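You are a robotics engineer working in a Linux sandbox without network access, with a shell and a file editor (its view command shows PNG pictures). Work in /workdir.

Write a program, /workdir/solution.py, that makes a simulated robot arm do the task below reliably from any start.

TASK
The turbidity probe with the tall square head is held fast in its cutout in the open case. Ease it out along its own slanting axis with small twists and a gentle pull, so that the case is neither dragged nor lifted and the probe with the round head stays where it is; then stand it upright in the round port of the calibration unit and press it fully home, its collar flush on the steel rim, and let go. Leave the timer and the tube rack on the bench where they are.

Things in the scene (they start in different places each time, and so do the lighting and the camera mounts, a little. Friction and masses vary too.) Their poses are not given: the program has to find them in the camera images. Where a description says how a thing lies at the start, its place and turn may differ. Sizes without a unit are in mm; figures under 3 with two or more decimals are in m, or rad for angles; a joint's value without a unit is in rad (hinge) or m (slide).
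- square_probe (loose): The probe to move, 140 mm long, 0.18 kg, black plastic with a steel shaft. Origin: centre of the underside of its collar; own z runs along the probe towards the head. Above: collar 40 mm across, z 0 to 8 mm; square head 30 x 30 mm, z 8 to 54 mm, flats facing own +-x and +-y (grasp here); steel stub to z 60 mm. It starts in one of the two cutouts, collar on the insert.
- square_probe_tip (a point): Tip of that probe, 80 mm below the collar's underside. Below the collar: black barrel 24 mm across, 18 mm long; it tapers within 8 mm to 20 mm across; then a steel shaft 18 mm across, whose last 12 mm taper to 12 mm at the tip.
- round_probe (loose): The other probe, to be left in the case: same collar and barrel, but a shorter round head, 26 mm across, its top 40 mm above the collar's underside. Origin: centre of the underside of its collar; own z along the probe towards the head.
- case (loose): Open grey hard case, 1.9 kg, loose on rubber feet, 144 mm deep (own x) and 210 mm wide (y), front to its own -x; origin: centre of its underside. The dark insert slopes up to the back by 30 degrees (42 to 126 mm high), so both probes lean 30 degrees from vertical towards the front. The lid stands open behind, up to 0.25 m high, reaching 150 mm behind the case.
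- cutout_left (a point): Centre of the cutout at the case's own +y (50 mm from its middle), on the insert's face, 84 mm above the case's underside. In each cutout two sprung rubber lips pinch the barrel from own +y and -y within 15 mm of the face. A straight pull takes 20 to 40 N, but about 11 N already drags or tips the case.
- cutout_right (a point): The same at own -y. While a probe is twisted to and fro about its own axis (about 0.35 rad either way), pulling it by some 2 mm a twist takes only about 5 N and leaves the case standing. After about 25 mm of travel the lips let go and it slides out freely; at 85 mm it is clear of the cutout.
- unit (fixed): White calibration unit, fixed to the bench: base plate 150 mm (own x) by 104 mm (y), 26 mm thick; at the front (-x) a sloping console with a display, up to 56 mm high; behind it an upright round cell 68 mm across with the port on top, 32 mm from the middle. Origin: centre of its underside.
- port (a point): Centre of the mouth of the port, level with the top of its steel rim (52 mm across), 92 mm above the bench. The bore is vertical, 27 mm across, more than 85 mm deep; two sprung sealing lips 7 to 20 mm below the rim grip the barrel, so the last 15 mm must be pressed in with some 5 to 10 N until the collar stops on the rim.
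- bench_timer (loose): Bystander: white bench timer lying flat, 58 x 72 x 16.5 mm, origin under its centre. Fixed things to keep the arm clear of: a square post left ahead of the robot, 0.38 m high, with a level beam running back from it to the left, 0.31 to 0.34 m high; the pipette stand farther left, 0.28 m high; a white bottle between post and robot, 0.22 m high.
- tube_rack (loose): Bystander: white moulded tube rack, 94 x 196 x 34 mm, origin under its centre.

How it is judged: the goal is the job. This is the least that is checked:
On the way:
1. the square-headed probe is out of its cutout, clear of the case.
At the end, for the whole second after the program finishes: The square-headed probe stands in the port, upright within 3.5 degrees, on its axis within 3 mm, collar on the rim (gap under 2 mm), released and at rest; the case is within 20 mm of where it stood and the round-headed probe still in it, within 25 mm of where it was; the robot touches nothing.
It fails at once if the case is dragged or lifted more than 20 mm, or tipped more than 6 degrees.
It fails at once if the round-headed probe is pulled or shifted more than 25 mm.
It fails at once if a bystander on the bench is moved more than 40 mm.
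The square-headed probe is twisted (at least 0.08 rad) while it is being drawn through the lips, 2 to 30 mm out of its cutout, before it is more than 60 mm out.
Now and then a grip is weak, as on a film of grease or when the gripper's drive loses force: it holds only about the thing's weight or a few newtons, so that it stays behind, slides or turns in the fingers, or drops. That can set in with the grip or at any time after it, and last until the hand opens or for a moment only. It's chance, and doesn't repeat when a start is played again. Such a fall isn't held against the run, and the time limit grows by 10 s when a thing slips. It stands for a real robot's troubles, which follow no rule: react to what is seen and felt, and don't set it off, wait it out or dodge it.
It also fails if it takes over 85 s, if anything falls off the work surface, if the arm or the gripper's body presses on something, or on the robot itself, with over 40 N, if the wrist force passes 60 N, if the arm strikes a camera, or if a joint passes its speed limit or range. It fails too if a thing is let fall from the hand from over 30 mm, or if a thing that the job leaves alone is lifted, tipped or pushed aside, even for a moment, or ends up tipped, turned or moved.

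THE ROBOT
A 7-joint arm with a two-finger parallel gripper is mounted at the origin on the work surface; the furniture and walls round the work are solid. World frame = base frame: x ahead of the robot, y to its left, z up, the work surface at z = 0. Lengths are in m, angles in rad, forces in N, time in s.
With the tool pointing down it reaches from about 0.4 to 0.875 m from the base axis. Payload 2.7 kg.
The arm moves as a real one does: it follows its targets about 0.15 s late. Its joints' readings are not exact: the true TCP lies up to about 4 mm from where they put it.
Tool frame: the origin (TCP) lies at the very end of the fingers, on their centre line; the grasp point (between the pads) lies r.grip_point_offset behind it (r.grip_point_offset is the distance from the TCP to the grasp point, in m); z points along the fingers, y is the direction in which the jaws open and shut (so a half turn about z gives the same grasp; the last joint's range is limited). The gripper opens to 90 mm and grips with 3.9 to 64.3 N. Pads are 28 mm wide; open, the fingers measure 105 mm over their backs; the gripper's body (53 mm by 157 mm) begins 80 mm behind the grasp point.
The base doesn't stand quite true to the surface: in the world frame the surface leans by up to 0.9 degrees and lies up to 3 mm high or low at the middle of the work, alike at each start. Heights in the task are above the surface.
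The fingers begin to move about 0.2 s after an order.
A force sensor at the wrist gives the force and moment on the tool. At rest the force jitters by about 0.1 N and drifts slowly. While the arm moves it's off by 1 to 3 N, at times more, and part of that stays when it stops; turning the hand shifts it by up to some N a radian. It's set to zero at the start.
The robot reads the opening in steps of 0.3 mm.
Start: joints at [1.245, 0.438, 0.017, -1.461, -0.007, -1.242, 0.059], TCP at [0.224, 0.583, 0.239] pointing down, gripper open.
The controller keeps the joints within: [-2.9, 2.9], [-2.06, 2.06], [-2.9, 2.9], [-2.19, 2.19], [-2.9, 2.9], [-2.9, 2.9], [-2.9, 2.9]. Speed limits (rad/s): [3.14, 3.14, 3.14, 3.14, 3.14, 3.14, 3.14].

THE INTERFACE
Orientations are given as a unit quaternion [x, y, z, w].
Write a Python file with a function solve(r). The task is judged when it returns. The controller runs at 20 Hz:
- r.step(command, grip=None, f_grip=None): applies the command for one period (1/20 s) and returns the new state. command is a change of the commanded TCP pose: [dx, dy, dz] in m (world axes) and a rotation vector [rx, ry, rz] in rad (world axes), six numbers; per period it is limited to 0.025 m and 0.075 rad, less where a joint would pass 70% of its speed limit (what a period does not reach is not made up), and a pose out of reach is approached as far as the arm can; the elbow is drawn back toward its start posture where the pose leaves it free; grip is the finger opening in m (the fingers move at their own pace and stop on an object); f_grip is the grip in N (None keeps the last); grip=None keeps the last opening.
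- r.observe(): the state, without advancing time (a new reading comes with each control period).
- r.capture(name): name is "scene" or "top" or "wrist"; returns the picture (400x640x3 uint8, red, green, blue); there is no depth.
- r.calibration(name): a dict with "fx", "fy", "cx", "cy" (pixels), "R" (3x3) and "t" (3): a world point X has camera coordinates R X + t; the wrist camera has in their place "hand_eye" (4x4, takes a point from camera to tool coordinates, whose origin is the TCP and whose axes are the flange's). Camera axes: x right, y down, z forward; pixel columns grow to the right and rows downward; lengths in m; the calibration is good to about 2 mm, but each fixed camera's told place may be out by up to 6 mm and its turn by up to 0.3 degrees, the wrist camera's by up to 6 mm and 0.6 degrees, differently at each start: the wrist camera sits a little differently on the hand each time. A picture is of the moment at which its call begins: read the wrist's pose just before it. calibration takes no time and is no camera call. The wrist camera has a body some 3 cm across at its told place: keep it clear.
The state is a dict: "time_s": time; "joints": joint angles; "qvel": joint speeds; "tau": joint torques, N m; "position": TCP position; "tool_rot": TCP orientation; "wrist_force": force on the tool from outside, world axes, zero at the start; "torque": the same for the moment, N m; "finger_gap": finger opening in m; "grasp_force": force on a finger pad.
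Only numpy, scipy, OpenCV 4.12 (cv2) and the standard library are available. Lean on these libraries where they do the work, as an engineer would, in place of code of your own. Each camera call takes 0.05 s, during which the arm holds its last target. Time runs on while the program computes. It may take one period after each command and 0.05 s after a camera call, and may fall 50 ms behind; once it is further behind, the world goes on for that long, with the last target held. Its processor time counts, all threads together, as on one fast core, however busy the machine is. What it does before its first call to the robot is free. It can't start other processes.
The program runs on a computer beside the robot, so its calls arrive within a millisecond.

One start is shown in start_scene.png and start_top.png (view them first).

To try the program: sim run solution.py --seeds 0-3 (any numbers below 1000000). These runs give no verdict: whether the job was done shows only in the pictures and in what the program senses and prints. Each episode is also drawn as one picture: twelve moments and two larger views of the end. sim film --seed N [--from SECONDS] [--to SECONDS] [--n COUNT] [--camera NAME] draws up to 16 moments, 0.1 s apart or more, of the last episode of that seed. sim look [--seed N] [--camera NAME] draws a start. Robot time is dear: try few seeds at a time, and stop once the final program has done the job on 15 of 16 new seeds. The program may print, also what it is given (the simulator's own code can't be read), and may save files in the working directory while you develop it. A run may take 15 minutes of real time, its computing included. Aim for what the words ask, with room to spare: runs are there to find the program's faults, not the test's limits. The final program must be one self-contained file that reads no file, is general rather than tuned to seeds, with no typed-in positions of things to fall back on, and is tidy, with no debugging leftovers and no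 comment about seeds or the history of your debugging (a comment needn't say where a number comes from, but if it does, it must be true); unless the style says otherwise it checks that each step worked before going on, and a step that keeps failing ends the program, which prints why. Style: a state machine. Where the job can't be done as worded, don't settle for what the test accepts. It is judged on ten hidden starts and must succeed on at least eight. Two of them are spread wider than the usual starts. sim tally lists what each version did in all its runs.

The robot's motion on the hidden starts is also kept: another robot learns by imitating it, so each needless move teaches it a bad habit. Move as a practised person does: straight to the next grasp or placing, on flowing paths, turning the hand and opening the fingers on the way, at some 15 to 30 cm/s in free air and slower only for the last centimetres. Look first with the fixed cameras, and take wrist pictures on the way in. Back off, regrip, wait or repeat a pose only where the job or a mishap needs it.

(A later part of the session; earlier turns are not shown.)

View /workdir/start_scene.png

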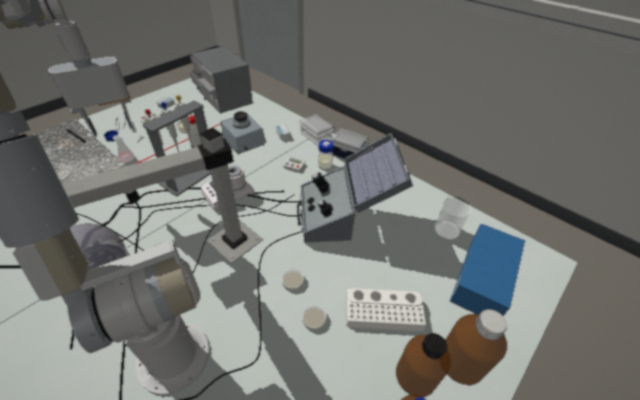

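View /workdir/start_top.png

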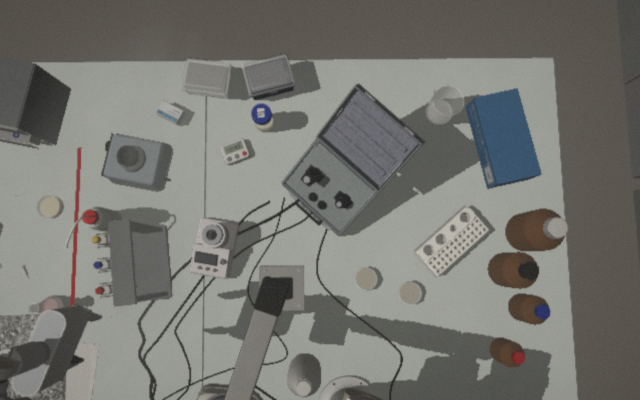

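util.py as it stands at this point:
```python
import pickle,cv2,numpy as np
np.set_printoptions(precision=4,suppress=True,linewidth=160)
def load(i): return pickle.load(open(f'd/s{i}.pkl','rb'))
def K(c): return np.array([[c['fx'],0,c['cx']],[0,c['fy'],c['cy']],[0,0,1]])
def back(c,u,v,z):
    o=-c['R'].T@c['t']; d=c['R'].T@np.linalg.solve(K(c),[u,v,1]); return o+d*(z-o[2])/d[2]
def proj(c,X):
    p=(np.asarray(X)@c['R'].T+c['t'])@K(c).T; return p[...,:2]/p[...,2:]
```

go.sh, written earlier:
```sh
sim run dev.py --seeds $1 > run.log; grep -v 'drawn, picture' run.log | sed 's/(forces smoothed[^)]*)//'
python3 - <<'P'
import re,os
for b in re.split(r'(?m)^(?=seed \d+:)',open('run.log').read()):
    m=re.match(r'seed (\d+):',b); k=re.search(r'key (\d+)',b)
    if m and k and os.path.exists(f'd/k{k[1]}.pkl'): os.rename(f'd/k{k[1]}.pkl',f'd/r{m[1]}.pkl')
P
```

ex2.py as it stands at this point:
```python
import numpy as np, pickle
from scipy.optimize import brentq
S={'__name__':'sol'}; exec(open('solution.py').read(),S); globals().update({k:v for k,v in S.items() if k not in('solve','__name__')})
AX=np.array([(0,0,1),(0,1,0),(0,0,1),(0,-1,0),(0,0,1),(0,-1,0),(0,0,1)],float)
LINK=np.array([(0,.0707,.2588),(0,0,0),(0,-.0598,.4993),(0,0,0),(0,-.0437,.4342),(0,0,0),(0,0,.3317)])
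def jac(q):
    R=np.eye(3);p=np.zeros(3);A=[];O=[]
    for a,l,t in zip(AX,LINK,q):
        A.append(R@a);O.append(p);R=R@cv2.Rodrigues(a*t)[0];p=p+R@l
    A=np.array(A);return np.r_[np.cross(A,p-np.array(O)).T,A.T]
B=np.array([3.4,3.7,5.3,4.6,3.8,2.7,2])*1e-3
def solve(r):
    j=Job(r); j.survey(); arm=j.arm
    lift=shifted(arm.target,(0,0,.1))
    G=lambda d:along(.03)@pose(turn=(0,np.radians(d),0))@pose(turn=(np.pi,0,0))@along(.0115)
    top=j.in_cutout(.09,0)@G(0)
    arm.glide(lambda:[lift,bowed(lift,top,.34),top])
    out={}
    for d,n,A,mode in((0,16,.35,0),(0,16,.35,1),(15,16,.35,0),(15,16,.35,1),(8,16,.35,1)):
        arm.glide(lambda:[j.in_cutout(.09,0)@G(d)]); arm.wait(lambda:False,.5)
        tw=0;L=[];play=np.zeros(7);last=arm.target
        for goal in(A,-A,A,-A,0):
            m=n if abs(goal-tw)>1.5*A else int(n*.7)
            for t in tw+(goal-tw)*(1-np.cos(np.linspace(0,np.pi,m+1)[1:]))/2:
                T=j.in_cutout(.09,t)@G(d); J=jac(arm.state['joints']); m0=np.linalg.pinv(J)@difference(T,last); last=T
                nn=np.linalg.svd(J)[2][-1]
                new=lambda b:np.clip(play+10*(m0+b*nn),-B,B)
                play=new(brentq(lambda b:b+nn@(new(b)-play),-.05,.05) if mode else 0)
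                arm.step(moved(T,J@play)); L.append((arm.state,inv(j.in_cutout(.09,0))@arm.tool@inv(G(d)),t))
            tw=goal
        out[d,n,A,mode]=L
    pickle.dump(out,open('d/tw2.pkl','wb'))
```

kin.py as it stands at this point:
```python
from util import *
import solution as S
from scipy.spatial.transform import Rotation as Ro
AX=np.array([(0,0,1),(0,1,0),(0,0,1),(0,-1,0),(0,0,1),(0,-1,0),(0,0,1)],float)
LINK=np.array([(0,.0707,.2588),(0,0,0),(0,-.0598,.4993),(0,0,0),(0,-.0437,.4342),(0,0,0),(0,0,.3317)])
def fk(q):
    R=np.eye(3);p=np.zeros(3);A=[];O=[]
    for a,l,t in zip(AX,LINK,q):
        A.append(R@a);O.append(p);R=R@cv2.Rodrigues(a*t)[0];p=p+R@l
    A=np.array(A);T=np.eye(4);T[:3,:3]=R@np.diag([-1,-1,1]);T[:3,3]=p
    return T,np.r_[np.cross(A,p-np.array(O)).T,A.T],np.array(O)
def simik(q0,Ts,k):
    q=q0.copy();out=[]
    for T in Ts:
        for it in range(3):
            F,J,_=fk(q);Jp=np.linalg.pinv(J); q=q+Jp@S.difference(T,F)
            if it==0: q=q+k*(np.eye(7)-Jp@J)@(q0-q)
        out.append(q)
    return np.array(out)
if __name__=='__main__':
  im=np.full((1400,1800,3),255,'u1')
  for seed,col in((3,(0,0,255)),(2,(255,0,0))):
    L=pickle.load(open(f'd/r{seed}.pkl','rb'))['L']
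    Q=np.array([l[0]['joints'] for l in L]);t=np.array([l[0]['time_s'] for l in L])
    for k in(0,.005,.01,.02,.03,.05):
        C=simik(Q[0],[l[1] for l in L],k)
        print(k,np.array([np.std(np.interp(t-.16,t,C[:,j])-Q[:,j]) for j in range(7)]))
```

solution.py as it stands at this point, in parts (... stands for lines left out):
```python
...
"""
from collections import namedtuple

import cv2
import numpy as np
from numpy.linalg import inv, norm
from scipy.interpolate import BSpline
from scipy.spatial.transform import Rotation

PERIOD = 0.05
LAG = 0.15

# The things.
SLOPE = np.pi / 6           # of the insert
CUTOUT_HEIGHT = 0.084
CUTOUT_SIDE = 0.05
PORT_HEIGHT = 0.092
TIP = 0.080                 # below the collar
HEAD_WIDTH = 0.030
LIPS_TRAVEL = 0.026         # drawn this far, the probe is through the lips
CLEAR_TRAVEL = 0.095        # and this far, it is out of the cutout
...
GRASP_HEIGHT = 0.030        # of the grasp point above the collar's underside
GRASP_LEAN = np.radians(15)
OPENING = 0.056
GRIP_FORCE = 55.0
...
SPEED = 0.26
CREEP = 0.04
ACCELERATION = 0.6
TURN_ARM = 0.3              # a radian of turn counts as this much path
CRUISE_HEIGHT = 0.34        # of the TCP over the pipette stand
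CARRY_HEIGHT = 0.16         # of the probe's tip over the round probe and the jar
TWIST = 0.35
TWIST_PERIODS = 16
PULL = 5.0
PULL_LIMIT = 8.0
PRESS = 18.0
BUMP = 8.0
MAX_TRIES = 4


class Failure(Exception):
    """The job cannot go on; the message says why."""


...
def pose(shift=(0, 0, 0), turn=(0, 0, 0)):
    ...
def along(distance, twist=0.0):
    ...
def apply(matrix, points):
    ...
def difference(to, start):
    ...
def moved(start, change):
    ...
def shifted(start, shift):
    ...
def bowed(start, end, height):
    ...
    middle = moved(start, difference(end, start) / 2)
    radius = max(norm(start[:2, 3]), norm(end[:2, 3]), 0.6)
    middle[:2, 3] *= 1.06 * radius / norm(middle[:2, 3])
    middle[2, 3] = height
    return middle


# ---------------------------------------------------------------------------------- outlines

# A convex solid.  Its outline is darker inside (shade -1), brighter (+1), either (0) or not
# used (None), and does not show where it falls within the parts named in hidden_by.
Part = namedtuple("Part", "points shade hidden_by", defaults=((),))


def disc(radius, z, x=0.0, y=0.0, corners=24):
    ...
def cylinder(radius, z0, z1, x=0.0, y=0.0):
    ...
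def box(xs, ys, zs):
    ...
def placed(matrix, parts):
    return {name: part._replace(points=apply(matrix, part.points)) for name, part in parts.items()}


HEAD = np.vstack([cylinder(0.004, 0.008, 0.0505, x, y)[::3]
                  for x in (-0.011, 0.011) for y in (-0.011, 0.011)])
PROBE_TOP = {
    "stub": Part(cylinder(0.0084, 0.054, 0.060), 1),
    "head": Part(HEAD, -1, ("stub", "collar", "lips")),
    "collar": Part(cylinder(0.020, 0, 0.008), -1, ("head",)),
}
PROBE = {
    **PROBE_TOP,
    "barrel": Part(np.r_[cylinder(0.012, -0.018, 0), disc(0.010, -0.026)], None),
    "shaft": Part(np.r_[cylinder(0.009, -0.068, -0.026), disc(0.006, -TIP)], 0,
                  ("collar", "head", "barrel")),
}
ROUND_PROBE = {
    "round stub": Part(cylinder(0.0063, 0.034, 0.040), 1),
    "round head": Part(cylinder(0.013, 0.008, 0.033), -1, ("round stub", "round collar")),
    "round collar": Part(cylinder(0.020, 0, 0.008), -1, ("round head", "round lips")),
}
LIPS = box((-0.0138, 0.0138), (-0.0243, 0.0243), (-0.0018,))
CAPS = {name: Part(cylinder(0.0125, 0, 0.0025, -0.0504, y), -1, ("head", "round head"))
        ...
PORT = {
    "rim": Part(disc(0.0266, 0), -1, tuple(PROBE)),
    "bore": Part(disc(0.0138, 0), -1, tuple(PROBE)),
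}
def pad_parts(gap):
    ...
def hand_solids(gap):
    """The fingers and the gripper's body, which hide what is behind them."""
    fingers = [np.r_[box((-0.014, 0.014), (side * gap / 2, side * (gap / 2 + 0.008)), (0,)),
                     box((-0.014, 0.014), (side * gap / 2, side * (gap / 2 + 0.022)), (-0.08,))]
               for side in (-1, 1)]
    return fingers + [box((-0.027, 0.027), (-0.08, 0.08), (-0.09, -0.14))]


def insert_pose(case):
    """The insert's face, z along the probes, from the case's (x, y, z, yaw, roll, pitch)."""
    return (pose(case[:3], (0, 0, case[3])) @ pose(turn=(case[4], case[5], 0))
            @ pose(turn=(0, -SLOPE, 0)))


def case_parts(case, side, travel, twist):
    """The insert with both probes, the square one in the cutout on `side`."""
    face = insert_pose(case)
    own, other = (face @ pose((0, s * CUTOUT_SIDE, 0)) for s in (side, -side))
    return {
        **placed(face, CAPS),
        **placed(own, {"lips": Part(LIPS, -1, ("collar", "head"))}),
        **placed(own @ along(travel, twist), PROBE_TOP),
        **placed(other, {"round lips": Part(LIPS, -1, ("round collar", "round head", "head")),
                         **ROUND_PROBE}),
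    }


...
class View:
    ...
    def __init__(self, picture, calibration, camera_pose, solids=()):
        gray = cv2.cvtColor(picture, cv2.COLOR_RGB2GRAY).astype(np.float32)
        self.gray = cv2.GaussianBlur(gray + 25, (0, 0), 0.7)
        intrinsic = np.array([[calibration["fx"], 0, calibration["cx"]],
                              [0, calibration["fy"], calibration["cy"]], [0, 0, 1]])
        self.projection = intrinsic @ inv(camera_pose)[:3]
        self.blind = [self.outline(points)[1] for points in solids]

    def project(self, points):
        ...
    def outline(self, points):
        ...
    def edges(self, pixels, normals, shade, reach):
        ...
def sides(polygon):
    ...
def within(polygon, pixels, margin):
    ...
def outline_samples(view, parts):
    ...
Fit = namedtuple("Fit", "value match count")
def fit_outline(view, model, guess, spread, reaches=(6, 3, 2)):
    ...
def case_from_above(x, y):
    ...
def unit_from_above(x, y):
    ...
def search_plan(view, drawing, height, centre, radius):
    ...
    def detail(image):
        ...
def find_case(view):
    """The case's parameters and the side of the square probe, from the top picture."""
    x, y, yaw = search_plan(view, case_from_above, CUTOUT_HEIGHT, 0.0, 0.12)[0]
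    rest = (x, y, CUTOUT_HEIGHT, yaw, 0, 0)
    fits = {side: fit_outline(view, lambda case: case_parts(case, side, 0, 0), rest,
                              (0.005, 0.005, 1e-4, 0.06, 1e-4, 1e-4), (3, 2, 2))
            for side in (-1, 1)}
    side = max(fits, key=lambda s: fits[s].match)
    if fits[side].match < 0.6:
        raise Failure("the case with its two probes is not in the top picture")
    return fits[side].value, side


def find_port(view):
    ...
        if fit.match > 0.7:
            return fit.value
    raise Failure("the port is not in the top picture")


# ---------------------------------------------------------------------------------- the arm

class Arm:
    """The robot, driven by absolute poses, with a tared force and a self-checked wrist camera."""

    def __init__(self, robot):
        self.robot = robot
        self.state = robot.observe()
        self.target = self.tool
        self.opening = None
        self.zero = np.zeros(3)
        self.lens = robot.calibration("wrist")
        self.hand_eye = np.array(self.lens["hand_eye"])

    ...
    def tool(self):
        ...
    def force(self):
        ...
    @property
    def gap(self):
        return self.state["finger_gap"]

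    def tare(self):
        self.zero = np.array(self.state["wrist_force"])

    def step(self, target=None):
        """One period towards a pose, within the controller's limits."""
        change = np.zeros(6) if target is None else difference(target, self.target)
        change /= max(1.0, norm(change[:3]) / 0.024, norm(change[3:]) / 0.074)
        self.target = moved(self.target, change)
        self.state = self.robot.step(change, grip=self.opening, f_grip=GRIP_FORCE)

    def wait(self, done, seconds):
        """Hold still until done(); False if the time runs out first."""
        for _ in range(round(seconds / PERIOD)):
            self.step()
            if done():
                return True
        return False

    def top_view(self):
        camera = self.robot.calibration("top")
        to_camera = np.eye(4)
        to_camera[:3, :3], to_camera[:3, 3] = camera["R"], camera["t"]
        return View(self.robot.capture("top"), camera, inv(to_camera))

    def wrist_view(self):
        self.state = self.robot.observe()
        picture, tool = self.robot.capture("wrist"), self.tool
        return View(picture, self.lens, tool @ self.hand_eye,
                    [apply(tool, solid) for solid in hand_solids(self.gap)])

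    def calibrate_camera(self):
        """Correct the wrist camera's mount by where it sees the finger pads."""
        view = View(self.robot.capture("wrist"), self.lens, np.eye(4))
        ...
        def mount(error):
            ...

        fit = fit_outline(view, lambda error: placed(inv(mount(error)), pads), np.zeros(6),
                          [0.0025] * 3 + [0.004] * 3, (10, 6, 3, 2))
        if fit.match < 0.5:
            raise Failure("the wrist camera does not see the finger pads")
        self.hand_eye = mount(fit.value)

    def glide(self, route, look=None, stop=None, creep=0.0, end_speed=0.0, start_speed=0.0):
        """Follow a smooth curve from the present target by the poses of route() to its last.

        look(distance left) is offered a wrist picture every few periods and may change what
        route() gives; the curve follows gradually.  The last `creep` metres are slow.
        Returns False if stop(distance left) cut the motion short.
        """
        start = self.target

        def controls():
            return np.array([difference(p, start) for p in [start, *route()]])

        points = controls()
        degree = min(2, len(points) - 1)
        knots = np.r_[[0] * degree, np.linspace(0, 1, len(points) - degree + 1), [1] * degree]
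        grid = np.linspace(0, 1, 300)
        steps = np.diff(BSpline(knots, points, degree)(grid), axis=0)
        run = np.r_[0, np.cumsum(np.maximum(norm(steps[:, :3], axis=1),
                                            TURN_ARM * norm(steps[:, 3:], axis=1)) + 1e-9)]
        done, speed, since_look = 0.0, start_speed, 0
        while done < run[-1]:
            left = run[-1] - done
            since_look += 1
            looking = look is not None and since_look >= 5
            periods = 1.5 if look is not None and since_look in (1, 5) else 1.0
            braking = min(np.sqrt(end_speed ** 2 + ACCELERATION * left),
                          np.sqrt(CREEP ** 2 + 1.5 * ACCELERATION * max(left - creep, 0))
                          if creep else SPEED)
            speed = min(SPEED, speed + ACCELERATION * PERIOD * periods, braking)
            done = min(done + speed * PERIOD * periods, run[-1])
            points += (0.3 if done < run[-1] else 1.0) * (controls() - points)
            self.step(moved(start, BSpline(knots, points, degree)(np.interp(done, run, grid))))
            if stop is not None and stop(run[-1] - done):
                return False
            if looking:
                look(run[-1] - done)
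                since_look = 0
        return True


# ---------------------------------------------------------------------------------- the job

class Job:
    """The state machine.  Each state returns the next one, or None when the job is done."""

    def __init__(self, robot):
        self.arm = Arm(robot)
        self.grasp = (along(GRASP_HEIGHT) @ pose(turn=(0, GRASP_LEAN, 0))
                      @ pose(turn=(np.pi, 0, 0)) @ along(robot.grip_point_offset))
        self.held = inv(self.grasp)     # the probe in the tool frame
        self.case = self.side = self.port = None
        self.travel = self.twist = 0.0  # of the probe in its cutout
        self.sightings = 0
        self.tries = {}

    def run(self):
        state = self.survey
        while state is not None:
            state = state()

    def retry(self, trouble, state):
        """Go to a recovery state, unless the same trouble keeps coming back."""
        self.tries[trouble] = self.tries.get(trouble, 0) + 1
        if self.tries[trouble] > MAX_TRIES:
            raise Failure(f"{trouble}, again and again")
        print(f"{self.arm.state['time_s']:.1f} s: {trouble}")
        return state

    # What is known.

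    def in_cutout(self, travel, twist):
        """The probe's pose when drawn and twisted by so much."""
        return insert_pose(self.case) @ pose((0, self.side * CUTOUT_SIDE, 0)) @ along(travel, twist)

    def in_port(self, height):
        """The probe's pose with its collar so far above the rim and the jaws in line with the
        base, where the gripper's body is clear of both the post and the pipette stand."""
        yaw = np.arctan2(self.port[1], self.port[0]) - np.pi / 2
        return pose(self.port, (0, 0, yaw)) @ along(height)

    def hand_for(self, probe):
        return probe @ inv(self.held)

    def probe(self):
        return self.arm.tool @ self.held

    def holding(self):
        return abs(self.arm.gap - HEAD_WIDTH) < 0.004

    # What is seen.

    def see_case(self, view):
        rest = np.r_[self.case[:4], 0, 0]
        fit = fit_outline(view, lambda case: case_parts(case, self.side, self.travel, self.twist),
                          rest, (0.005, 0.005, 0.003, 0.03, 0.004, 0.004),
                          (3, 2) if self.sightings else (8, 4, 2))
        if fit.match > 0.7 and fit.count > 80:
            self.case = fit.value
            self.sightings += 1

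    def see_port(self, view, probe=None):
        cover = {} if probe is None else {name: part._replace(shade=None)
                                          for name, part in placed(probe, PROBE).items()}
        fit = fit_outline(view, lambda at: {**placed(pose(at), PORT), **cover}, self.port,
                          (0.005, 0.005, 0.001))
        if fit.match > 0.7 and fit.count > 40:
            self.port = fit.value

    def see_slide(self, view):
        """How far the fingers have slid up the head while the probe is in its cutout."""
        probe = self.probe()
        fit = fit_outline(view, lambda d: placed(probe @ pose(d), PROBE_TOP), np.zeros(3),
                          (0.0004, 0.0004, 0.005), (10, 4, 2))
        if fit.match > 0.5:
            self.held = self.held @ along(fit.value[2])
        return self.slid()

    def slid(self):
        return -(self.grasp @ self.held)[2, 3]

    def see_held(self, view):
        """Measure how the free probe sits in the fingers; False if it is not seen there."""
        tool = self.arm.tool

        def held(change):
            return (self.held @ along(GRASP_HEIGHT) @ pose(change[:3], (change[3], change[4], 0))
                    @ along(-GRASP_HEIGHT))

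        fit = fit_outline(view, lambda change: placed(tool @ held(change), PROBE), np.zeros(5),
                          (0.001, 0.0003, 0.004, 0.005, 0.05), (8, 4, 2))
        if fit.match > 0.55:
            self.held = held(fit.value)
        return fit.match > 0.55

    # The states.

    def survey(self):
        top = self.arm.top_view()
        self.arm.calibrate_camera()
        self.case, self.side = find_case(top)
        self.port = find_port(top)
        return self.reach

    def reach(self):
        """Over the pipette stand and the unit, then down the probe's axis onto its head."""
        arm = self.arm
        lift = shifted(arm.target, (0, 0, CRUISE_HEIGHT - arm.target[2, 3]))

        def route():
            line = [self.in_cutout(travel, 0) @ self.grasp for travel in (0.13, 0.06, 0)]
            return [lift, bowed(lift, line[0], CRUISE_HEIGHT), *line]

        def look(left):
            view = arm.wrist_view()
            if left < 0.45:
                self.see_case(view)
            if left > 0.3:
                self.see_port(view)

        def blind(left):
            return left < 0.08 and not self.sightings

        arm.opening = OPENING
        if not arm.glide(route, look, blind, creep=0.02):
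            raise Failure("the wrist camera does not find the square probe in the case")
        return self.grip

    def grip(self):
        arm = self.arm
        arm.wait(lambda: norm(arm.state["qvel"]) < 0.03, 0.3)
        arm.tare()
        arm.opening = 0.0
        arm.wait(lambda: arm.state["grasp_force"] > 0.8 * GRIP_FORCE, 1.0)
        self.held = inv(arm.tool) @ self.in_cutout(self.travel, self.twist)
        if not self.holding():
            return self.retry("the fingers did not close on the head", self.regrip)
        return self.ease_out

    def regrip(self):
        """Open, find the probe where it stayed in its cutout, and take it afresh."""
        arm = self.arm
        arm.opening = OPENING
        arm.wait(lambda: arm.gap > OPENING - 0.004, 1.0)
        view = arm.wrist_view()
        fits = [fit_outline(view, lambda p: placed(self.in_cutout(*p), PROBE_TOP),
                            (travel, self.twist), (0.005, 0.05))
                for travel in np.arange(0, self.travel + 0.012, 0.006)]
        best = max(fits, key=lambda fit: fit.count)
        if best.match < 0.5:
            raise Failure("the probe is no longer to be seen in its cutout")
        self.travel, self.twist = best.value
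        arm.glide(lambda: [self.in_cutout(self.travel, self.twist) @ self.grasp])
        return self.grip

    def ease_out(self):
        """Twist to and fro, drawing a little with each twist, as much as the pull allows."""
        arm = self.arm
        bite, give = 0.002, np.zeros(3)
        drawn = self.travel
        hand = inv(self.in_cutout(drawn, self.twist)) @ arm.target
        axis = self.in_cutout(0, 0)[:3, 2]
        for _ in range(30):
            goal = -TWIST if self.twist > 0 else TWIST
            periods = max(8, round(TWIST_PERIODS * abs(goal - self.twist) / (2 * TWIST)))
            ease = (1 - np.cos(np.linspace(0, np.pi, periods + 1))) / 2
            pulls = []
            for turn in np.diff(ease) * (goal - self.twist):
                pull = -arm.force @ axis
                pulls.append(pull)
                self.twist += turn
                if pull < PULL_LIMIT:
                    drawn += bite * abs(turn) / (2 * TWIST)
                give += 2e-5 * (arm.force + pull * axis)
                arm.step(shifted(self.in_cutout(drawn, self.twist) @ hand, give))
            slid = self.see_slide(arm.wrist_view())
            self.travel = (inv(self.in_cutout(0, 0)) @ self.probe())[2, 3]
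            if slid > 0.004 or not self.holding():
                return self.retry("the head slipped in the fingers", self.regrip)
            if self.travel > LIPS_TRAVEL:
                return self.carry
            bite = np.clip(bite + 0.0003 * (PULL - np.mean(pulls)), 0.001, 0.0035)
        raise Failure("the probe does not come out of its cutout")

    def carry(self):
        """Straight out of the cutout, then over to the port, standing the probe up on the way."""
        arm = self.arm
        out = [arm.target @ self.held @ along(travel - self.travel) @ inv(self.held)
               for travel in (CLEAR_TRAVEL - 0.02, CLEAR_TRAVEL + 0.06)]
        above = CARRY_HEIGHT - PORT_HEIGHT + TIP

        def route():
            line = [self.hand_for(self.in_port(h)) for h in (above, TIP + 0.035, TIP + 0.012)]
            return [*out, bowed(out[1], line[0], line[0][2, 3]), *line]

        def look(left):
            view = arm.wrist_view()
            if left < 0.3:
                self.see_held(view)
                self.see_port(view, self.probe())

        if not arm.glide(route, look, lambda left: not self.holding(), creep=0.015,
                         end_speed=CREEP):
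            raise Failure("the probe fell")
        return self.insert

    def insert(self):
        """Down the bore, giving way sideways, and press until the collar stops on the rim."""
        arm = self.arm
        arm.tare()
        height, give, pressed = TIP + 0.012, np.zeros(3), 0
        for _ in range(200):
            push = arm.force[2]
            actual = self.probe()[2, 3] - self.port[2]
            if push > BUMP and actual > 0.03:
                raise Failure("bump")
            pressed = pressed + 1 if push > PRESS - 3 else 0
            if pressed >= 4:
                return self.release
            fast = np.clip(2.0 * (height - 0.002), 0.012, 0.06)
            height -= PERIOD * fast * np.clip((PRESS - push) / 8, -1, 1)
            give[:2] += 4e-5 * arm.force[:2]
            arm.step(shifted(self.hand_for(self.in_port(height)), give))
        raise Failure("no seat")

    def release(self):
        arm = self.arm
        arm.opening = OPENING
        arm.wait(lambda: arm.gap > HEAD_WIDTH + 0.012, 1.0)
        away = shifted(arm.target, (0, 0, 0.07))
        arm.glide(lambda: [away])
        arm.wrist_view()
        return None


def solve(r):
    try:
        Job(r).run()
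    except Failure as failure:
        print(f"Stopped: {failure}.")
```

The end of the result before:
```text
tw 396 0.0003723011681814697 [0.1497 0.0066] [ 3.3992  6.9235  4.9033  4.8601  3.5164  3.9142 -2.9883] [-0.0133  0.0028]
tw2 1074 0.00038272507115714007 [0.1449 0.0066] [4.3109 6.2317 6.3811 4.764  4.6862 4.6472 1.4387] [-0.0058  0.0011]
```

```bash
cd /workdir; python3 - <<'E'
s=open('solution.py').read()
def rep(a,b):
    global s
    assert s.count(a)==1,a
    s=s.replace(a,b)
rep("from scipy.spatial","from scipy.optimize import brentq\nfrom scipy.spatial")
rep("""PERIOD = 0.05
LAG = 0.15
""","""# The arm: joint axes, the link after each joint, and how far friction holds each joint back.
PERIOD = 0.05
AXES = np.array([(0, 0, 1), (0, 1, 0), (0, 0, 1), (0, -1, 0), (0, 0, 1), (0, -1, 0), (0, 0, 1)], float)
LINKS = np.array([(0, 0.0707, 0.2588), (0, 0, 0), (0, -0.0598, 0.4993), (0, 0, 0),
                  (0, -0.0437, 0.4342), (0, 0, 0), (0, 0, 0.3317)])
DEAD_BAND = 1e-3 * np.array([4.0, 5.6, 5.6, 4.8, 4.1, 3.9, 2.0])
""")
rep("""PULL = 5.0
PULL_LIMIT = 8.0
PRESS = 18.0
BUMP = 8.0
""","""BITE = 0.002                # drawn with each twist
YIELD = 4e-5                # m per period and newton: how readily the hand gives way
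PULL = 5.0
PRESS = 15.0
BUMP = 8.0
""")
a=s.index("def bowed");b=s.index("# ---------------------------------------------------------------------------------- outlines")
s=s[:a]+'''def bowed(start, end, height, radius):
    """A pose halfway between two and at least `radius` from the base, to curve round the post."""
    middle = moved(start, difference(end, start) / 2)
    middle[:2, 3] *= max(1.0, radius / norm(middle[:2, 3]))
    middle[2, 3] = height
    return middle


def jacobian(joints):
    turn, place, axes, origins = np.eye(3), np.zeros(3), [], []
    for axis, link, angle in zip(AXES, LINKS, joints):
        axes.append(turn @ axis)
        origins.append(place)
        turn = turn @ cv2.Rodrigues(axis * angle)[0]
        place = place + turn @ link
    return np.r_[np.cross(axes, place - origins).T, np.transpose(axes)]


'''+s[b:]
rep('''"collar": Part(cylinder(0.020, 0, 0.008), -1, ("head",)),''','''"collar": Part(cylinder(0.020, 0, 0.008), -1, ("head", "barrel")),''')
rep('''disc(0.010, -0.026)], None),''','''disc(0.010, -0.026)], -1,
                   ("collar", "head")),''')
rep("(-0.09, -0.14)","(-0.104, -0.14)")
rep("""        self.target = self.tool
""","""        self.target = self.sent = self.tool
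        self.lead = np.zeros(7)
""")
a=s.index("    def step(self");b=s.index("    def wait(")
s=s[:a]+'''    def step(self, target=None):
        """One period towards a pose.

        Friction keeps each joint a dead band behind its command, which would throw the hand
        some millimetres aside at every reversal, so the command leads by as much.
        """
        wanted = np.zeros(6) if target is None else limited(difference(target, self.target))
        self.target = moved(self.target, wanted)
        matrix = jacobian(self.state["joints"])
        motion, free = np.linalg.pinv(matrix) @ wanted, np.linalg.svd(matrix)[2][-1]

        def lead(swivel):
            return np.clip(self.lead + 10 * (motion + swivel * free), -DEAD_BAND, DEAD_BAND)

        # The part of the lead that only swivels the elbow cannot be commanded.
        self.lead = lead(brentq(lambda swivel: swivel + free @ (lead(swivel) - self.lead), -1, 1))
        command = limited(difference(moved(self.target, matrix @ self.lead), self.sent))
        self.sent = moved(self.sent, command)
        self.state = self.robot.step(command, grip=self.opening, f_grip=GRIP_FORCE)

    def give_way(self):
        """One period of yielding to the force on the hand."""
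        self.step(shifted(self.target, YIELD * self.force))

'''+s[b:]
rep('''class Arm:''','''def limited(change):
    """A pose change cut down to what the controller takes in one period."""
    return change / max(1.0, norm(change[:3]) / 0.0245, norm(change[3:]) / 0.0745)


class Arm:''')
rep('''    def wait(self, done, seconds):
        """Hold still until done(); False if the time runs out first."""
        for _ in range(round(seconds / PERIOD)):
            self.step()
            if done():
                return True
        return False
''','''    def wait(self, seconds, done=lambda: False, step=None):
        """Hold still, or repeat step(), for so long or until done()."""
        for _ in range(round(seconds / PERIOD)):
            (step or self.step)()
            if done():
                break
''')
rep("""        self.blind = [""","""        self.eye = camera_pose[:3, 3]
        self.blind = [""")
rep(", end_speed=0.0, start_speed=0.0)",", end_speed=0.0)")
rep("0.0, start_speed, 0","0.0, 0.0, 0")
a=s.index("class Job");b=s.index("def solve")
s=s[:a]+'''class Job:
    """The state machine.  Each state returns the next one, or None when the job is done."""

    def __init__(self, robot):
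        self.arm = Arm(robot)
        self.grasp = (along(GRASP_HEIGHT) @ pose(turn=(0, GRASP_LEAN, 0))
                      @ pose(turn=(np.pi, 0, 0)) @ along(robot.grip_point_offset))
        self.held = inv(self.grasp)     # the probe in the tool frame
        self.case = self.side = self.port = None
        self.case_seen = False
        self.port_weight = np.diag([0.01, 0.01, 0.004]) ** 2
        self.port_weight = inv(self.port_weight)
        self.socket = self.in_cutout    # where the probe stands when it is not carried,
        self.travel = self.twist = 0.0  # and how far drawn and twisted there
        self.tries = {}

    def run(self):
        state = self.survey
        while state is not None:
            state = state()

    def retry(self, trouble, state):
        """Go to a recovery state, unless the same trouble keeps coming back."""
        self.tries[trouble] = self.tries.get(trouble, 0) + 1
        if self.tries[trouble] > MAX_TRIES:
            raise Failure(f"{trouble}, again and again")
        print(f"{self.arm.state['time_s']:.1f} s: {trouble}")
        return state

    # What is known.

    def in_cutout(self, travel, twist=0.0):
        """The probe's pose when drawn from its cutout and twisted by so much."""
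        return insert_pose(self.case) @ pose((0, self.side * CUTOUT_SIDE, 0)) @ along(travel, twist)

    def in_port(self, travel, twist=0.0):
        """The probe's pose with its collar so far above the rim.  Untwisted, the jaws are in line
        with the base, where the gripper's body is clear of both the post and the pipette stand."""
        yaw = np.arctan2(self.port[1], self.port[0]) - np.pi / 2
        return pose(self.port, (0, 0, yaw)) @ along(travel, twist)

    def hand_for(self, probe):
        return probe @ inv(self.held)

    def probe(self):
        return self.arm.tool @ self.held

    def probe_travel(self):
        return (inv(self.socket(0)) @ self.probe())[2, 3]

    def holding(self):
        return HEAD_WIDTH - 0.004 < self.arm.gap < 1.45 * HEAD_WIDTH

    def gripping(self):
        """The pads lie flat on the head and press as ordered."""
        return (abs(self.arm.gap - HEAD_WIDTH) < 0.003
                and self.arm.state["grasp_force"] > GRIP_FORCE / 3)

    # What is seen.

    def see_case(self, view):
        fits = {side: fit_outline(view, lambda case: case_parts(case, side),
                                  np.r_[self.case[:4], 0, 0],
                                  (0.005, 0.005, 0.003, 0.03, 0.004, 0.004),
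                                  (3, 2) if self.case_seen else (8, 4, 2))
                for side in ((self.side,) if self.case_seen else (-1, 1))}
        side = max(fits, key=lambda s: fits[s].match)
        if fits[side].match > 0.75 and fits[side].count > 100:
            self.case, self.side, self.case_seen = fits[side].value, side, True

    def see_port(self, view, accuracy, probe=None):
        """Cross this line of sight to the port, good to `accuracy`, with the earlier ones."""
        cover = {} if probe is None else {name: part._replace(shade=None)
                                          for name, part in placed(probe, PROBE).items()}
        fit = fit_outline(view, lambda at: {**placed(pose(at), PORT), **cover}, self.port,
                          (0.006, 0.006, 0.001), (8, 4, 2))
        if fit.match > 0.7 and fit.count > 35:
            ray = (fit.value - view.eye) / norm(fit.value - view.eye)
            weight = (np.eye(3) - np.outer(ray, ray)) / accuracy ** 2
            self.port_weight += weight
            self.port = self.port + np.linalg.solve(self.port_weight,
                                                    weight @ (fit.value - self.port))

    def see_slide(self, view):
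        """Follow the probe by its stub while a socket keeps it from tilting in the fingers."""
        probe, stub = self.probe(), {"stub": PROBE["stub"]}
        fit = fit_outline(view, lambda shift: placed(probe @ pose(shift), stub), np.zeros(3),
                          (0.0002, 0.0005, 0.006), (10, 4, 2))
        if fit.match > 0.6:
            self.held = self.held @ along(fit.value[2])
        return fit.match > 0.6

    def see_held(self, view):
        """Measure how the free probe sits in the fingers; False if it is not seen there."""
        tool = self.arm.tool

        def held(change):
            return (self.held @ along(GRASP_HEIGHT) @ pose(change[:3], (change[3], change[4], 0))
                    @ along(-GRASP_HEIGHT))

        def fit_from(slide, tilt):
            return fit_outline(view, lambda change: placed(tool @ held(change), PROBE),
                               (0, 0, slide, 0, tilt), (0.001, 0.0003, 0.004, 0.005, 0.05),
                               (8, 4, 2))

        fit = fit_from(0, 0)
        if fit.match < 0.6:
            fit = max((fit_from(slide, tilt) for slide in (-0.016, -0.008, 0)
                       for tilt in (-0.2, 0, 0.2, 0.4)), key=lambda fit: fit.match)
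        if fit.match >= 0.6:
            self.held = held(fit.value)
        return fit.match >= 0.6

    def see_in_socket(self, view, highest):
        """Look for the probe standing in its socket, drawn by up to `highest`."""
        fits = [fit_outline(view, lambda at: placed(self.socket(*at[:2]) @ pose((*at[2:], 0)),
                                                    PROBE_TOP),
                            (travel, self.twist, 0, 0), (0.005, 0.05, 0.0005, 0.001))
                for travel in np.arange(0, highest + 0.008, 0.008)]
        best = max(fits, key=lambda fit: fit.match)
        if best.match > 0.6:
            self.travel, self.twist = best.value[:2]
        return best.match > 0.6

    # The states.

    def survey(self):
        top = self.arm.top_view()
        self.arm.calibrate_camera()
        self.case, self.side = find_case(top)
        self.port = find_port(top)
        return self.reach

    def reach(self):
        """Over the pipette stand and the unit, then down the probe's axis onto its head."""
        arm = self.arm
        lift = shifted(arm.target, (0, 0, CRUISE_HEIGHT - arm.target[2, 3]))

        def route():
            line = [self.in_cutout(travel) @ self.grasp for travel in (0.13, 0.06, 0)]
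            return [lift, bowed(lift, line[0], CRUISE_HEIGHT, 0.64), *line]

        def look(left):
            view = arm.wrist_view()
            if left < 0.45:
                self.see_case(view)
            if left > 0.3:
                self.see_port(view, 0.002)

        arm.opening = OPENING
        if not arm.glide(route, look, lambda left: left < 0.08 and not self.case_seen, creep=0.015):
            raise Failure("the wrist camera does not find the square probe in the case")
        return self.grip

    def grip(self):
        """Close on the head; the arm settles while the fingers get under way."""
        arm = self.arm
        arm.opening = 0.0
        arm.wait(0.3)
        arm.tare()
        arm.wait(0.8, self.gripping, arm.give_way)
        self.held = inv(arm.tool) @ self.socket(self.travel, self.twist)
        if not (self.gripping() and self.see_slide(arm.wrist_view())):
            return self.retry("the fingers have no firm hold on the head", self.regrip)
        return self.ease_out if self.socket == self.in_cutout else self.insert

    def regrip(self):
        """Open, find the probe where it stayed in its socket, and take it afresh."""
        arm = self.arm
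        arm.opening = OPENING
        arm.wait(1.0, lambda: arm.gap > OPENING - 0.008, arm.give_way)
        if not self.see_in_socket(arm.wrist_view(), 0.035):
            raise Failure("the probe is no longer to be seen")
        arm.glide(lambda: [self.socket(self.travel, self.twist) @ self.grasp])
        return self.grip

    def ease_out(self):
        """Twist to and fro, drawing a little with each twist and holding the pull gentle."""
        arm = self.arm
        axis, taken = self.in_cutout(0)[:3, 2], inv(self.held)
        hand = inv(self.in_cutout(self.travel, self.twist)) @ arm.target
        shift = self.travel * axis
        for _ in range(30):
            swing = (-TWIST if self.twist > 0 else TWIST) - self.twist
            periods = round(TWIST_PERIODS * np.sqrt(abs(swing) / (2 * TWIST)))
            for turn in np.diff(np.cos(np.linspace(np.pi, 0, periods + 1))) * swing / 2:
                share = abs(turn) / (2 * TWIST)
                self.twist += turn
                shift = (shift + YIELD * arm.force
                         + share * (BITE + YIELD * PULL * TWIST_PERIODS) * axis)
                arm.step(shifted(self.in_cutout(0, self.twist) @ hand, shift))
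            seen = self.see_slide(arm.wrist_view())
            self.travel = self.probe_travel()
            if not (seen and self.gripping()) or (taken @ self.held)[2, 3] < -0.004:
                return self.retry("the head slipped in the fingers", self.regrip)
            if self.travel > LIPS_TRAVEL:
                return self.carry
        raise Failure("the probe does not come out of its cutout")

    def carry(self):
        """Straight out of the cutout, then over to the port, standing the probe up on the way."""
        arm = self.arm
        axis = self.in_cutout(0)[:3, 2]
        out = [shifted(arm.target, (travel - self.travel) * axis) for travel in (0.075, 0.145)]
        above = CARRY_HEIGHT - PORT_HEIGHT + TIP

        def route():
            line = [self.hand_for(self.in_port(h)) for h in (above, TIP + 0.035, TIP + 0.012)]
            return [*out, bowed(out[1], line[0], line[0][2, 3], 0.58), *line]

        def look(left):
            view = arm.wrist_view()
            if self.probe_travel() > CLEAR_TRAVEL or left < 0.25:
                self.see_held(view)
            if left < 0.12:
                self.see_port(view, 0.0005, self.probe())

        if not arm.glide(route, look, lambda left: not self.holding(), creep=0.015,
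                         end_speed=CREEP):
            raise Failure("the probe fell")
        arm.tare()
        self.socket, self.twist = self.in_port, 0.0
        return self.insert

    def insert(self):
        """Down the bore, giving way sideways, and press until the collar stops on the rim."""
        arm = self.arm
        heights = []
        for _ in range(200):
            push, height = arm.force[2], self.probe_travel()
            heights.append(height)
            if not self.holding():
                raise Failure("the probe fell at the port")
            if push > BUMP and height > 0.03:
                raise Failure("bump")
            if push > PRESS and len(heights) > 2 and heights[-3] - height < 0.0004:
                return self.release
            speed = np.clip(2.0 * height - 0.01, 0.015, 0.07) * np.clip((PRESS + 3 - push) / 8, -1, 1)
            arm.step(shifted(arm.target, (*(YIELD * arm.force[:2]), -PERIOD * speed)))
        raise Failure("no seat")

    def release(self):
        arm = self.arm
        arm.opening = OPENING
        arm.wait(1.0, lambda: arm.gap > HEAD_WIDTH + 0.012, arm.give_way)
        away = shifted(arm.target, (0, 0, 0.06))
        arm.glide(lambda: [away])
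        self.see_in_socket(arm.wrist_view(), 0.02)
        return None


'''+s[b:]
rep("def case_parts(case, side, travel, twist):","def case_parts(case, side):")
rep('''        **placed(own, {"lips": Part(LIPS, -1, ("collar", "head"))}),
        **placed(own @ along(travel, twist), PROBE_TOP),
''','''        **placed(own, {"lips": Part(LIPS, -1, ("collar", "head")), **PROBE_TOP}),
''')
rep("case_parts(case, side, 0, 0)","case_parts(case, side)")
open('solution.py','w').write(s)
E
cat > summ.py <<'E'
from util import *
import sys, solution as S
from scipy.spatial.transform import Rotation as Ro
np.set_printoptions(formatter={'float':lambda x:'%5.1f'%x})
for seed in sys.argv[1:]:
    D=pickle.load(open(f'd/r{seed}.pkl','rb'));L=D['L']
    F=S.insert_pose(D['case'])
    f=np.array([l[0]['wrist_force']-l[3] for l in L if l[2]=='ease_out'])@F[:3,:3]
    g=np.array([l[0]['wrist_force']-l[3] for l in L if l[2]=='insert']+[np.zeros(3)])
    # case displacement by the wrist camera: caps+round probe, first and last twist pictures
    def cs(i,guess):
        n,st,im,state=D['I'][i]; tool=S.pose(st['position'],Ro.from_quat(st['tool_rot']).as_rotvec())
        v=S.View(im,D['cal']['wrist'],tool@D['he'],[S.apply(tool,s) for s in S.hand_solids(st['finger_gap'])]+[S.apply(tool,S.box((-.03,.04),(-.025,.025),(-.04,.03)))])
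        m=lambda c:{k:p for k,p in S.case_parts(c,D['side']).items() if k not in('stub','head','collar','lips')}
        return S.fit_outline(v,m,guess,(.005,.005,.0003,.03,1e-4,1e-4),(8,4,2))
    ix=[i for i,x in enumerate(D['I']) if x[3]=='ease_out']; mv=[]
    c=D['case']
    for i in ix:
        o=cs(i,c)
        if o.match>.6: c=o.value; mv.append((c-D['case'])[[0,1,3]]*[1000,1000,57.3])
    last=[l for l in L if l[2]=='insert']
    z=np.zeros(3)
    if last:
        st=last[-1][0]; z=(S.pose(st['position'],Ro.from_quat(st['tool_rot']).as_rotvec())@last[-1][4])[:3,3]-D['port']
    fin=[o for i,n,o,*_ in D['F'] if i==len(D['I'])-1]; fin=max(fin,key=lambda o:o[1]) if fin else (np.zeros(4),0)
    print(seed,'tw',len(ix),'lat rms %.1f max %.1f'%(np.sqrt((f[:,:2]**2).sum(1).mean()),np.hypot(*f[:,:2].T).max()),'pull mean %.1f max %.1f'%(-f[:,2].mean(),-f[:,2].min()),'case',np.mean(mv[-2:],0),'| ins lat %.1f'%np.hypot(*g[:,:2].T).max(),'seat',z*1000,'pz %.1f'%(D['port'][2]*1000),'final h %.1f m %.2f'%(fin[0][0]*1000,fin[1]))
E
cp d/r3.pkl d/r103.pkl; cp d/r2.pkl d/r102.pkl; bash go.sh 2-3; python3 summ.py 102 103 2 3; python3 show.py 3 l 4 8.5 1
```

```text
seed 2: ran (7.47 s, 0.07 s of it while the program computed)
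  peaks : {'wrist_N': 12.99, 'joint_speed': 0.2}
  printed:
    4.6 s: the fingers have no firm hold on the head
    5.7 s: the fingers have no firm hold on the head
    FAILURE the probe is no longer to be seen
    key 27544 survey@0.0 reach@0.2 grip@4.1 regrip@4.6 grip@5.2 regrip@5.7
seed 3: ran (10.22 s, 0.07 s of it while the program computed)
  peaks : {'wrist_N': 19.37, 'joint_speed': 0.17}
  printed:
    4.6 s: the fingers have no firm hold on the head
    5.7 s: the fingers have no firm hold on the head
    6.7 s: the fingers have no firm hold on the head
    7.8 s: the fingers have no firm hold on the head
    FAILURE the fingers have no firm hold on the head, again and again
    key 30288 survey@0.0 reach@0.2 grip@4.1 regrip@4.7 grip@5.2 regrip@5.7 grip@6.2 regrip@6.8 grip@7.3 regrip@7.8 grip@8.4
2 run
102 tw 13 lat rms 4.4 max 9.8 pull mean 3.3 max 12.2 case [ -9.1  -0.3   3.2] | ins lat 4.0 seat [ -0.1   3.0  -4.0] pz 91.6 final h 0.0 m 0.00
103 tw 11 lat rms 5.0 max 12.2 pull mean 2.2 max 12.9 case [ -2.8  -3.2   0.7] | ins lat 3.8 seat [ -0.5   1.7  -3.3] pz 91.0 final h 0.0 m 0.00
4.03 reach cmd [   0.1    0.1    2.2] act [  -2.0   -0.3    8.0] rot [   0.0    0.0   -0.1] F [   0.9   -1.4   -0.7] 56.1 0
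4.12 reach cmd [   0.0    0.0   -0.0] act [  -2.9   -0.2    3.4] rot [   0.1    0.1   -0.1] F [   0.8   -1.5   -0.7] 56.1 0
4.17 grip cmd [   0.0    0.0   -0.0] act [  -3.2   -0.2    1.6] rot [   0.1    0.1   -0.1] F [   0.7   -0.9   -0.6] 56.1 0
4.22 grip cmd [   0.0    0.0   -0.0] act [  -3.5   -0.4    0.0] rot [   0.1    0.2   -0.1] F [   0.9   -1.2   -0.7] 56.1 0
4.28 grip cmd [   0.0    0.0   -0.0] act [  -3.8   -0.5   -1.0] rot [   0.1    0.2   -0.2] F [   0.5   -1.5   -0.9] 56.1 0
4.33 grip cmd [   0.0    0.0   -0.0] act [  -3.3    0.1   -1.5] rot [   0.1    0.2   -0.1] F [   0.4   -1.7   -1.0] 56.1 0
4.38 grip cmd [   0.0    0.0   -0.0] act [  -2.5    1.2   -1.6] rot [   0.0    0.1   -0.0] F [   0.8   -1.8   -0.4] 53.4 0
4.42 grip cmd [   0.0    0.0   -0.0] act [  -1.8    2.1   -1.6] rot [   0.0    0.1    0.1] F [   0.6   -1.5   -0.2] 48.7 0
4.47 grip cmd [   0.0    0.0   -0.0] act [  -1.3    2.8   -1.5] rot [   0.0    0.1    0.1] F [   0.0    0.0    0.2] 43.1 0
4.53 grip cmd [   0.0    0.0    0.0] act [  -1.2    3.3   -1.5] rot [  -0.0    0.1    0.2] F [   0.1   -0.1    0.2] 37.2 0
4.58 grip cmd [   0.0   -0.0    0.0] act [  -1.3    2.2   -1.6] rot [  -0.1    0.1    0.0] F [   1.9  -15.4   14.7] 31.3 7
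4.62 grip cmd [   0.1   -0.6    0.6] act [  -1.2    1.5   -1.7] rot [  -0.1    0.2   -0.1] F [  -1.2   -8.6   17.6] 29.8 55
4.72 regri cmd [   1.2   -2.4    3.0] act [   0.1   -0.1    0.3] rot [  -0.0   -0.0    0.0] F [  -3.5   -1.0   -9.4] 29.8 55
4.78 regri cmd [   1.1   -2.5    2.6] act [   0.1   -1.0    0.5] rot [   0.0   -0.1   -0.0] F [  -3.4   -0.4  -13.3] 29.8 55
4.83 regri cmd [   1.0   -2.5    2.1] act [  -0.1   -1.9    0.7] rot [   0.0   -0.1   -0.1] F [  -3.5    2.2  -12.2] 29.8 55
4.88 regri cmd [   0.8   -2.4    1.6] act [  -0.2   -2.3    0.6] rot [   0.1   -0.1   -0.1] F [  -2.4    3.9   -8.0] 29.8 55
4.92 regri cmd [   0.7   -2.2    1.3] act [  -0.1   -2.5    0.6] rot [   0.1   -0.1   -0.1] F [  -0.1    0.3   -0.5] 32.5 0
4.97 regri cmd [   0.7   -2.2    1.3] act [  -0.1   -2.9    0.4] rot [   0.1   -0.1   -0.1] F [  -0.4   -0.1   -0.2] 37.2 0
5.03 regri cmd [   0.7   -2.2    1.3] act [  -0.2   -2.7    0.2] rot [   0.1   -0.1   -0.1] F [   0.1    0.2   -0.6] 42.8 0
5.08 regri cmd [   0.7   -2.2    1.2] act [  -0.6   -2.2    0.1] rot [   0.1   -0.1   -0.0] F [   0.7    0.3   -0.7] 48.7 0
5.17 regri cmd [   1.2   -1.5    2.0] act [  -1.7   -1.6   -0.1] rot [   0.1   -0.0    0.0] F [   0.1    0.1   -0.7] 55.2 0
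5.22 grip cmd [   1.2   -1.5    2.0] act [  -1.8   -1.3   -0.1] rot [   0.1   -0.0    0.0] F [   0.1    0.3   -0.9] 55.8 0
5.28 grip cmd [   1.2   -1.5    2.0] act [  -1.5   -0.7    0.6] rot [   0.0   -0.1    0.1] F [  -0.1    0.4   -0.7] 55.8 0
5.33 grip cmd [   1.2   -1.5    2.0] act [  -1.2   -0.3    1.5] rot [  -0.1   -0.1    0.2] F [   0.7    0.4   -0.3] 56.1 0
5.38 grip cmd [   1.2   -1.5    2.0] act [  -1.2   -0.1    2.4] rot [  -0.1   -0.1    0.2] F [   0.0   -0.1   -0.4] 56.1 0
5.42 grip cmd [   1.2   -1.5    2.0] act [  -0.7    0.6    3.1] rot [  -0.1   -0.1    0.2] F [   0.1    0.0   -0.2] 53.4 0
5.47 grip cmd [   1.2   -1.5    2.0] act [  -0.2    1.5    3.7] rot [  -0.1   -0.1    0.3] F [  -0.0    0.2   -0.5] 48.7 0
5.53 grip cmd [   1.2   -1.5    2.0] act [   0.1    2.2    4.1] rot [  -0.1   -0.1    0.3] F [   0.1    0.1   -0.1] 43.1 0
5.58 grip cmd [   1.2   -1.5    2.0] act [   0.3    2.8    4.4] rot [  -0.1   -0.1    0.4] F [   0.6   -2.6    1.1] 37.2 1
5.62 grip cmd [   1.2   -1.6    2.0] act [   0.0    1.4    4.7] rot [  -0.0   -0.0    0.2] F [   2.9   -9.8    6.9] 31.3 5
5.67 grip cmd [   1.4   -1.9    2.3] act [   0.1    0.9    4.9] rot [   0.1   -0.0    0.1] F [   1.2   -8.0   -4.3] 30.1 54
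5.78 regri cmd [   1.3   -3.2   -2.5] act [   0.1    0.3    0.7] rot [  -0.1   -0.0    0.1] F [  -4.7   -2.4  -11.0] 30.1 54
5.83 regri cmd [   1.1   -3.3   -3.0] act [   0.0   -0.1    0.8] rot [  -0.1   -0.0    0.1] F [  -3.0   -1.1   -6.6] 30.1 54
5.88 regri cmd [   1.0   -3.3   -3.2] act [   0.0   -0.9    0.5] rot [  -0.2    0.0    0.0] F [  -3.5   -0.2    7.5] 30.1 54
5.92 regri cmd [   0.9   -3.3   -2.9] act [   0.0   -0.7    0.1] rot [  -0.2   -0.0    0.1] F [  -1.4   -2.0   11.9] 30.1 54
5.97 regri cmd [   0.8   -3.4   -2.4] act [   0.5   -0.3   -0.3] rot [  -0.2   -0.1    0.2] F [   0.1    0.7   -0.0] 32.7 0
6.03 regri cmd [   0.8   -3.4   -2.4] act [   0.6   -0.7   -0.5] rot [  -0.1   -0.2    0.2] F [  -0.4   -0.2    0.2] 37.5 0
6.08 regri cmd [   0.8   -3.4   -2.4] act [   0.6   -1.4   -0.5] rot [  -0.0   -0.2    0.2] F [   0.1   -0.0    0.2] 43.1 0
6.12 regri cmd [   0.8   -3.4   -2.4] act [   0.6   -2.0   -0.2] rot [  -0.0   -0.2    0.1] F [   0.1   -0.0    0.2] 49.0 0
6.22 regri cmd [   1.1   -2.4   -2.4] act [   0.6   -2.8    0.2] rot [  -0.0   -0.2    0.1] F [  -0.2   -0.2    0.5] 55.2 0
6.28 grip cmd [   1.1   -2.4   -2.4] act [   0.7   -2.9    0.1] rot [   0.0   -0.3    0.1] F [  -0.1    0.2    0.3] 55.8 0
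6.33 grip cmd [   1.1   -2.4   -2.4] act [   0.7   -3.3    0.2] rot [   0.1   -0.3    0.0] F [  -0.2   -0.0    0.7] 55.8 0
6.38 grip cmd [   1.1   -2.4   -2.4] act [   0.5   -3.5   -0.0] rot [   0.2   -0.2   -0.0] F [  -0.1   -0.4    0.1] 56.1 0
6.42 grip cmd [   1.1   -2.4   -2.4] act [   0.4   -2.4   -0.2] rot [   0.3   -0.2   -0.0] F [   0.2   -0.2    0.0] 56.1 0
6.47 grip cmd [   1.1   -2.4   -2.4] act [   0.3   -0.9   -0.3] rot [   0.4   -0.2    0.1] F [   0.3   -0.2    0.3] 53.4 0
6.53 grip cmd [   1.1   -2.4   -2.4] act [   0.2    0.3   -0.5] rot [   0.6   -0.2    0.1] F [  -0.3   -0.2    0.4] 48.7 0
6.58 grip cmd [   1.1   -2.4   -2.4] act [   0.0    1.1   -0.6] rot [   0.7   -0.2    0.1] F [   0.4    0.3    0.3] 43.1 0
6.62 grip cmd [   1.2   -2.4   -2.3] act [  -0.2    1.6   -0.8] rot [   0.7   -0.2    0.1] F [   0.4    0.6    0.3] 37.2 0
6.67 grip cmd [   1.2   -2.3   -2.3] act [  -0.4    0.6   -0.9] rot [   0.9   -0.2   -0.0] F [   4.0   -7.7    7.8] 31.3 5
6.72 grip cmd [   1.3   -2.6   -2.0] act [  -0.4   -0.0   -0.9] rot [   1.0   -0.1   -0.1] F [   2.3   -4.1    8.5] 29.8 54
6.83 regri cmd [   1.8   -2.8   -0.2] act [   0.0   -0.0    0.6] rot [  -0.0    0.0   -0.0] F [   1.2   -3.1   10.4] 29.8 54
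6.88 regri cmd [   1.8   -2.9    0.2] act [   0.1   -0.1    0.7] rot [  -0.1   -0.0    0.0] F [  -0.8   -2.4   -0.2] 29.8 54
6.92 regri cmd [   1.8   -3.0    0.2] act [   0.3   -0.2    0.8] rot [  -0.2   -0.0   -0.0] F [  -3.2   -1.6   -9.8] 29.8 54
6.97 regri cmd [   1.7   -3.1   -0.2] act [   0.4   -0.6    1.0] rot [  -0.3   -0.0   -0.0] F [  -3.6   -1.1   -8.9] 29.8 54
7.03 regri cmd [   1.5   -3.1   -0.5] act [   0.9   -1.3    1.1] rot [  -0.4   -0.0   -0.0] F [   0.5    0.3    0.0] 32.5 0
7.08 regri cmd [   1.5   -3.1   -0.5] act [   1.6   -2.3    0.5] rot [  -0.5   -0.1   -0.1] F [   0.4    0.1   -0.2] 37.2 0
7.12 regri cmd [   1.6   -3.1   -0.5] act [   2.3   -3.6   -0.3] rot [  -0.7   -0.1   -0.1] F [   0.3    0.3   -1.1] 42.8 0
7.17 regri cmd [   1.6   -3.1   -0.6] act [   2.7   -5.0   -1.0] rot [  -0.8   -0.1   -0.1] F [   0.2   -0.2   -0.5] 48.7 0
7.28 regri cmd [   1.5   -2.4   -0.6] act [   2.7   -5.8   -1.6] rot [  -0.9   -0.1   -0.2] F [   0.4   -0.0   -0.4] 55.2 0
7.33 grip cmd [   1.5   -2.4   -0.6] act [   2.3   -5.1   -1.6] rot [  -1.0   -0.1   -0.1] F [   0.5   -0.1   -0.2] 55.8 0
7.38 grip cmd [   1.5   -2.4   -0.6] act [   1.6   -3.9   -1.6] rot [  -1.0   -0.1   -0.0] F [   0.3   -0.0   -0.0] 55.8 0
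7.42 grip cmd [   1.5   -2.4   -0.6] act [   0.9   -2.9   -1.5] rot [  -1.0   -0.0    0.0] F [   0.0    0.3   -0.2] 56.1 0
7.47 grip cmd [   1.5   -2.4   -0.6] act [   0.4   -2.1   -1.4] rot [  -1.1   -0.0    0.0] F [   0.3    0.2   -0.4] 56.1 0
7.53 grip cmd [   1.5   -2.4   -0.6] act [   0.4   -1.3   -1.3] rot [  -1.1   -0.0    0.1] F [   0.3    0.1   -0.7] 53.4 0
7.58 grip cmd [   1.5   -2.4   -0.6] act [   0.8   -0.4   -1.1] rot [  -1.1   -0.0    0.2] F [   0.5    0.0   -0.4] 48.7 0
7.62 grip cmd [   1.5   -2.4   -0.6] act [   1.2    0.5   -1.0] rot [  -1.1   -0.1    0.2] F [  -0.0    0.2    0.0] 43.1 0
7.67 grip cmd [   1.5   -2.3   -0.6] act [   1.3    1.2   -0.8] rot [  -1.1   -0.1    0.3] F [   0.1   -0.0    0.4] 37.2 0
7.72 grip cmd [   1.5   -2.3   -0.6] act [   1.2    0.9   -0.8] rot [  -1.2   -0.1    0.2] F [   2.4  -11.6   11.0] 31.3 6
7.78 grip cmd [   1.6   -2.8   -0.2] act [   1.2    0.4   -0.8] rot [  -1.2   -0.0    0.1] F [   1.8  -12.1    7.1] 30.1 55
7.88 regri cmd [   0.4   -3.7    1.8] act [   0.0   -0.1    1.0] rot [  -0.1    0.0   -0.0] F [   0.9   -9.2   -3.7] 30.1 55
7.92 regri cmd [   0.5   -4.1    1.7] act [  -0.2   -0.0    1.2] rot [  -0.1    0.0    0.0] F [  -0.7   -2.7   -9.1] 29.8 54
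7.97 regri cmd [   0.5   -4.2    1.3] act [  -0.2   -0.5    1.3] rot [  -0.2    0.0    0.0] F [  -0.8   -1.4   -6.4] 29.8 54
8.03 regri cmd [   0.4   -4.3    1.1] act [  -0.1   -1.4    1.3] rot [  -0.2    0.0    0.0] F [  -1.8    0.5    2.6] 29.8 54
8.07 regri cmd [   0.4   -4.2    1.2] act [  -0.1   -2.3    0.9] rot [  -0.2    0.1   -0.1] F [  -0.1    0.1    0.3] 32.5 0
8.12 regri cmd [   0.4   -4.2    1.2] act [  -0.3   -3.3    0.6] rot [  -0.2    0.1   -0.1] F [   0.2   -0.3    0.3] 37.5 0
8.18 regri cmd [   0.4   -4.3    1.2] act [  -0.8   -3.9    0.4] rot [  -0.2    0.1   -0.1] F [  -0.2    0.0   -0.2] 43.1 0
8.22 regri cmd [   0.3   -4.3    1.2] act [  -1.2   -4.6    0.2] rot [  -0.1    0.1   -0.2] F [  -0.5    0.0    0.1] 48.7 0
8.32 regri cmd [   0.3   -2.8    1.6] act [  -1.8   -5.7   -0.0] rot [  -0.1    0.1   -0.3] F [  -0.2   -0.0    0.1] 55.2 0
8.38 regri cmd [   0.3   -2.8    1.6] act [  -1.4   -5.8   -0.0] rot [   0.0    0.1   -0.3] F [   0.1    0.2    0.3] 55.8 0
8.43 grip cmd [   0.3   -2.8    1.6] act [  -0.9   -6.0   -0.1] rot [   0.2    0.0   -0.3] F [   0.5   -0.6    0.1] 55.8 0
8.47 grip cmd [   0.3   -2.8    1.6] act [  -0.8   -5.4    0.1] rot [   0.4    0.0   -0.3] F [  -0.2   -0.3    0.3] 56.1 0
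Traceback (most recent call last):
  File "/workdir/summ.py", line 8, in <module>
    f=np.array([l[0]['wrist_force']-l[3] for l in L if l[2]=='ease_out'])@F[:3,:3]
      ~~~~~~~~~~~~~~~~~~~~~~~~~~~~~~~~~~~~~~~~~~~~~~~~~~~~~~~~~~~~~~~~~~~^~~~~~~~~
ValueError: matmul: Input operand 1 has a mismatch in its core dimension 0, with gufunc signature (n?,k),(k,m?)->(n?,m?) (size 3 is different from 0)
```

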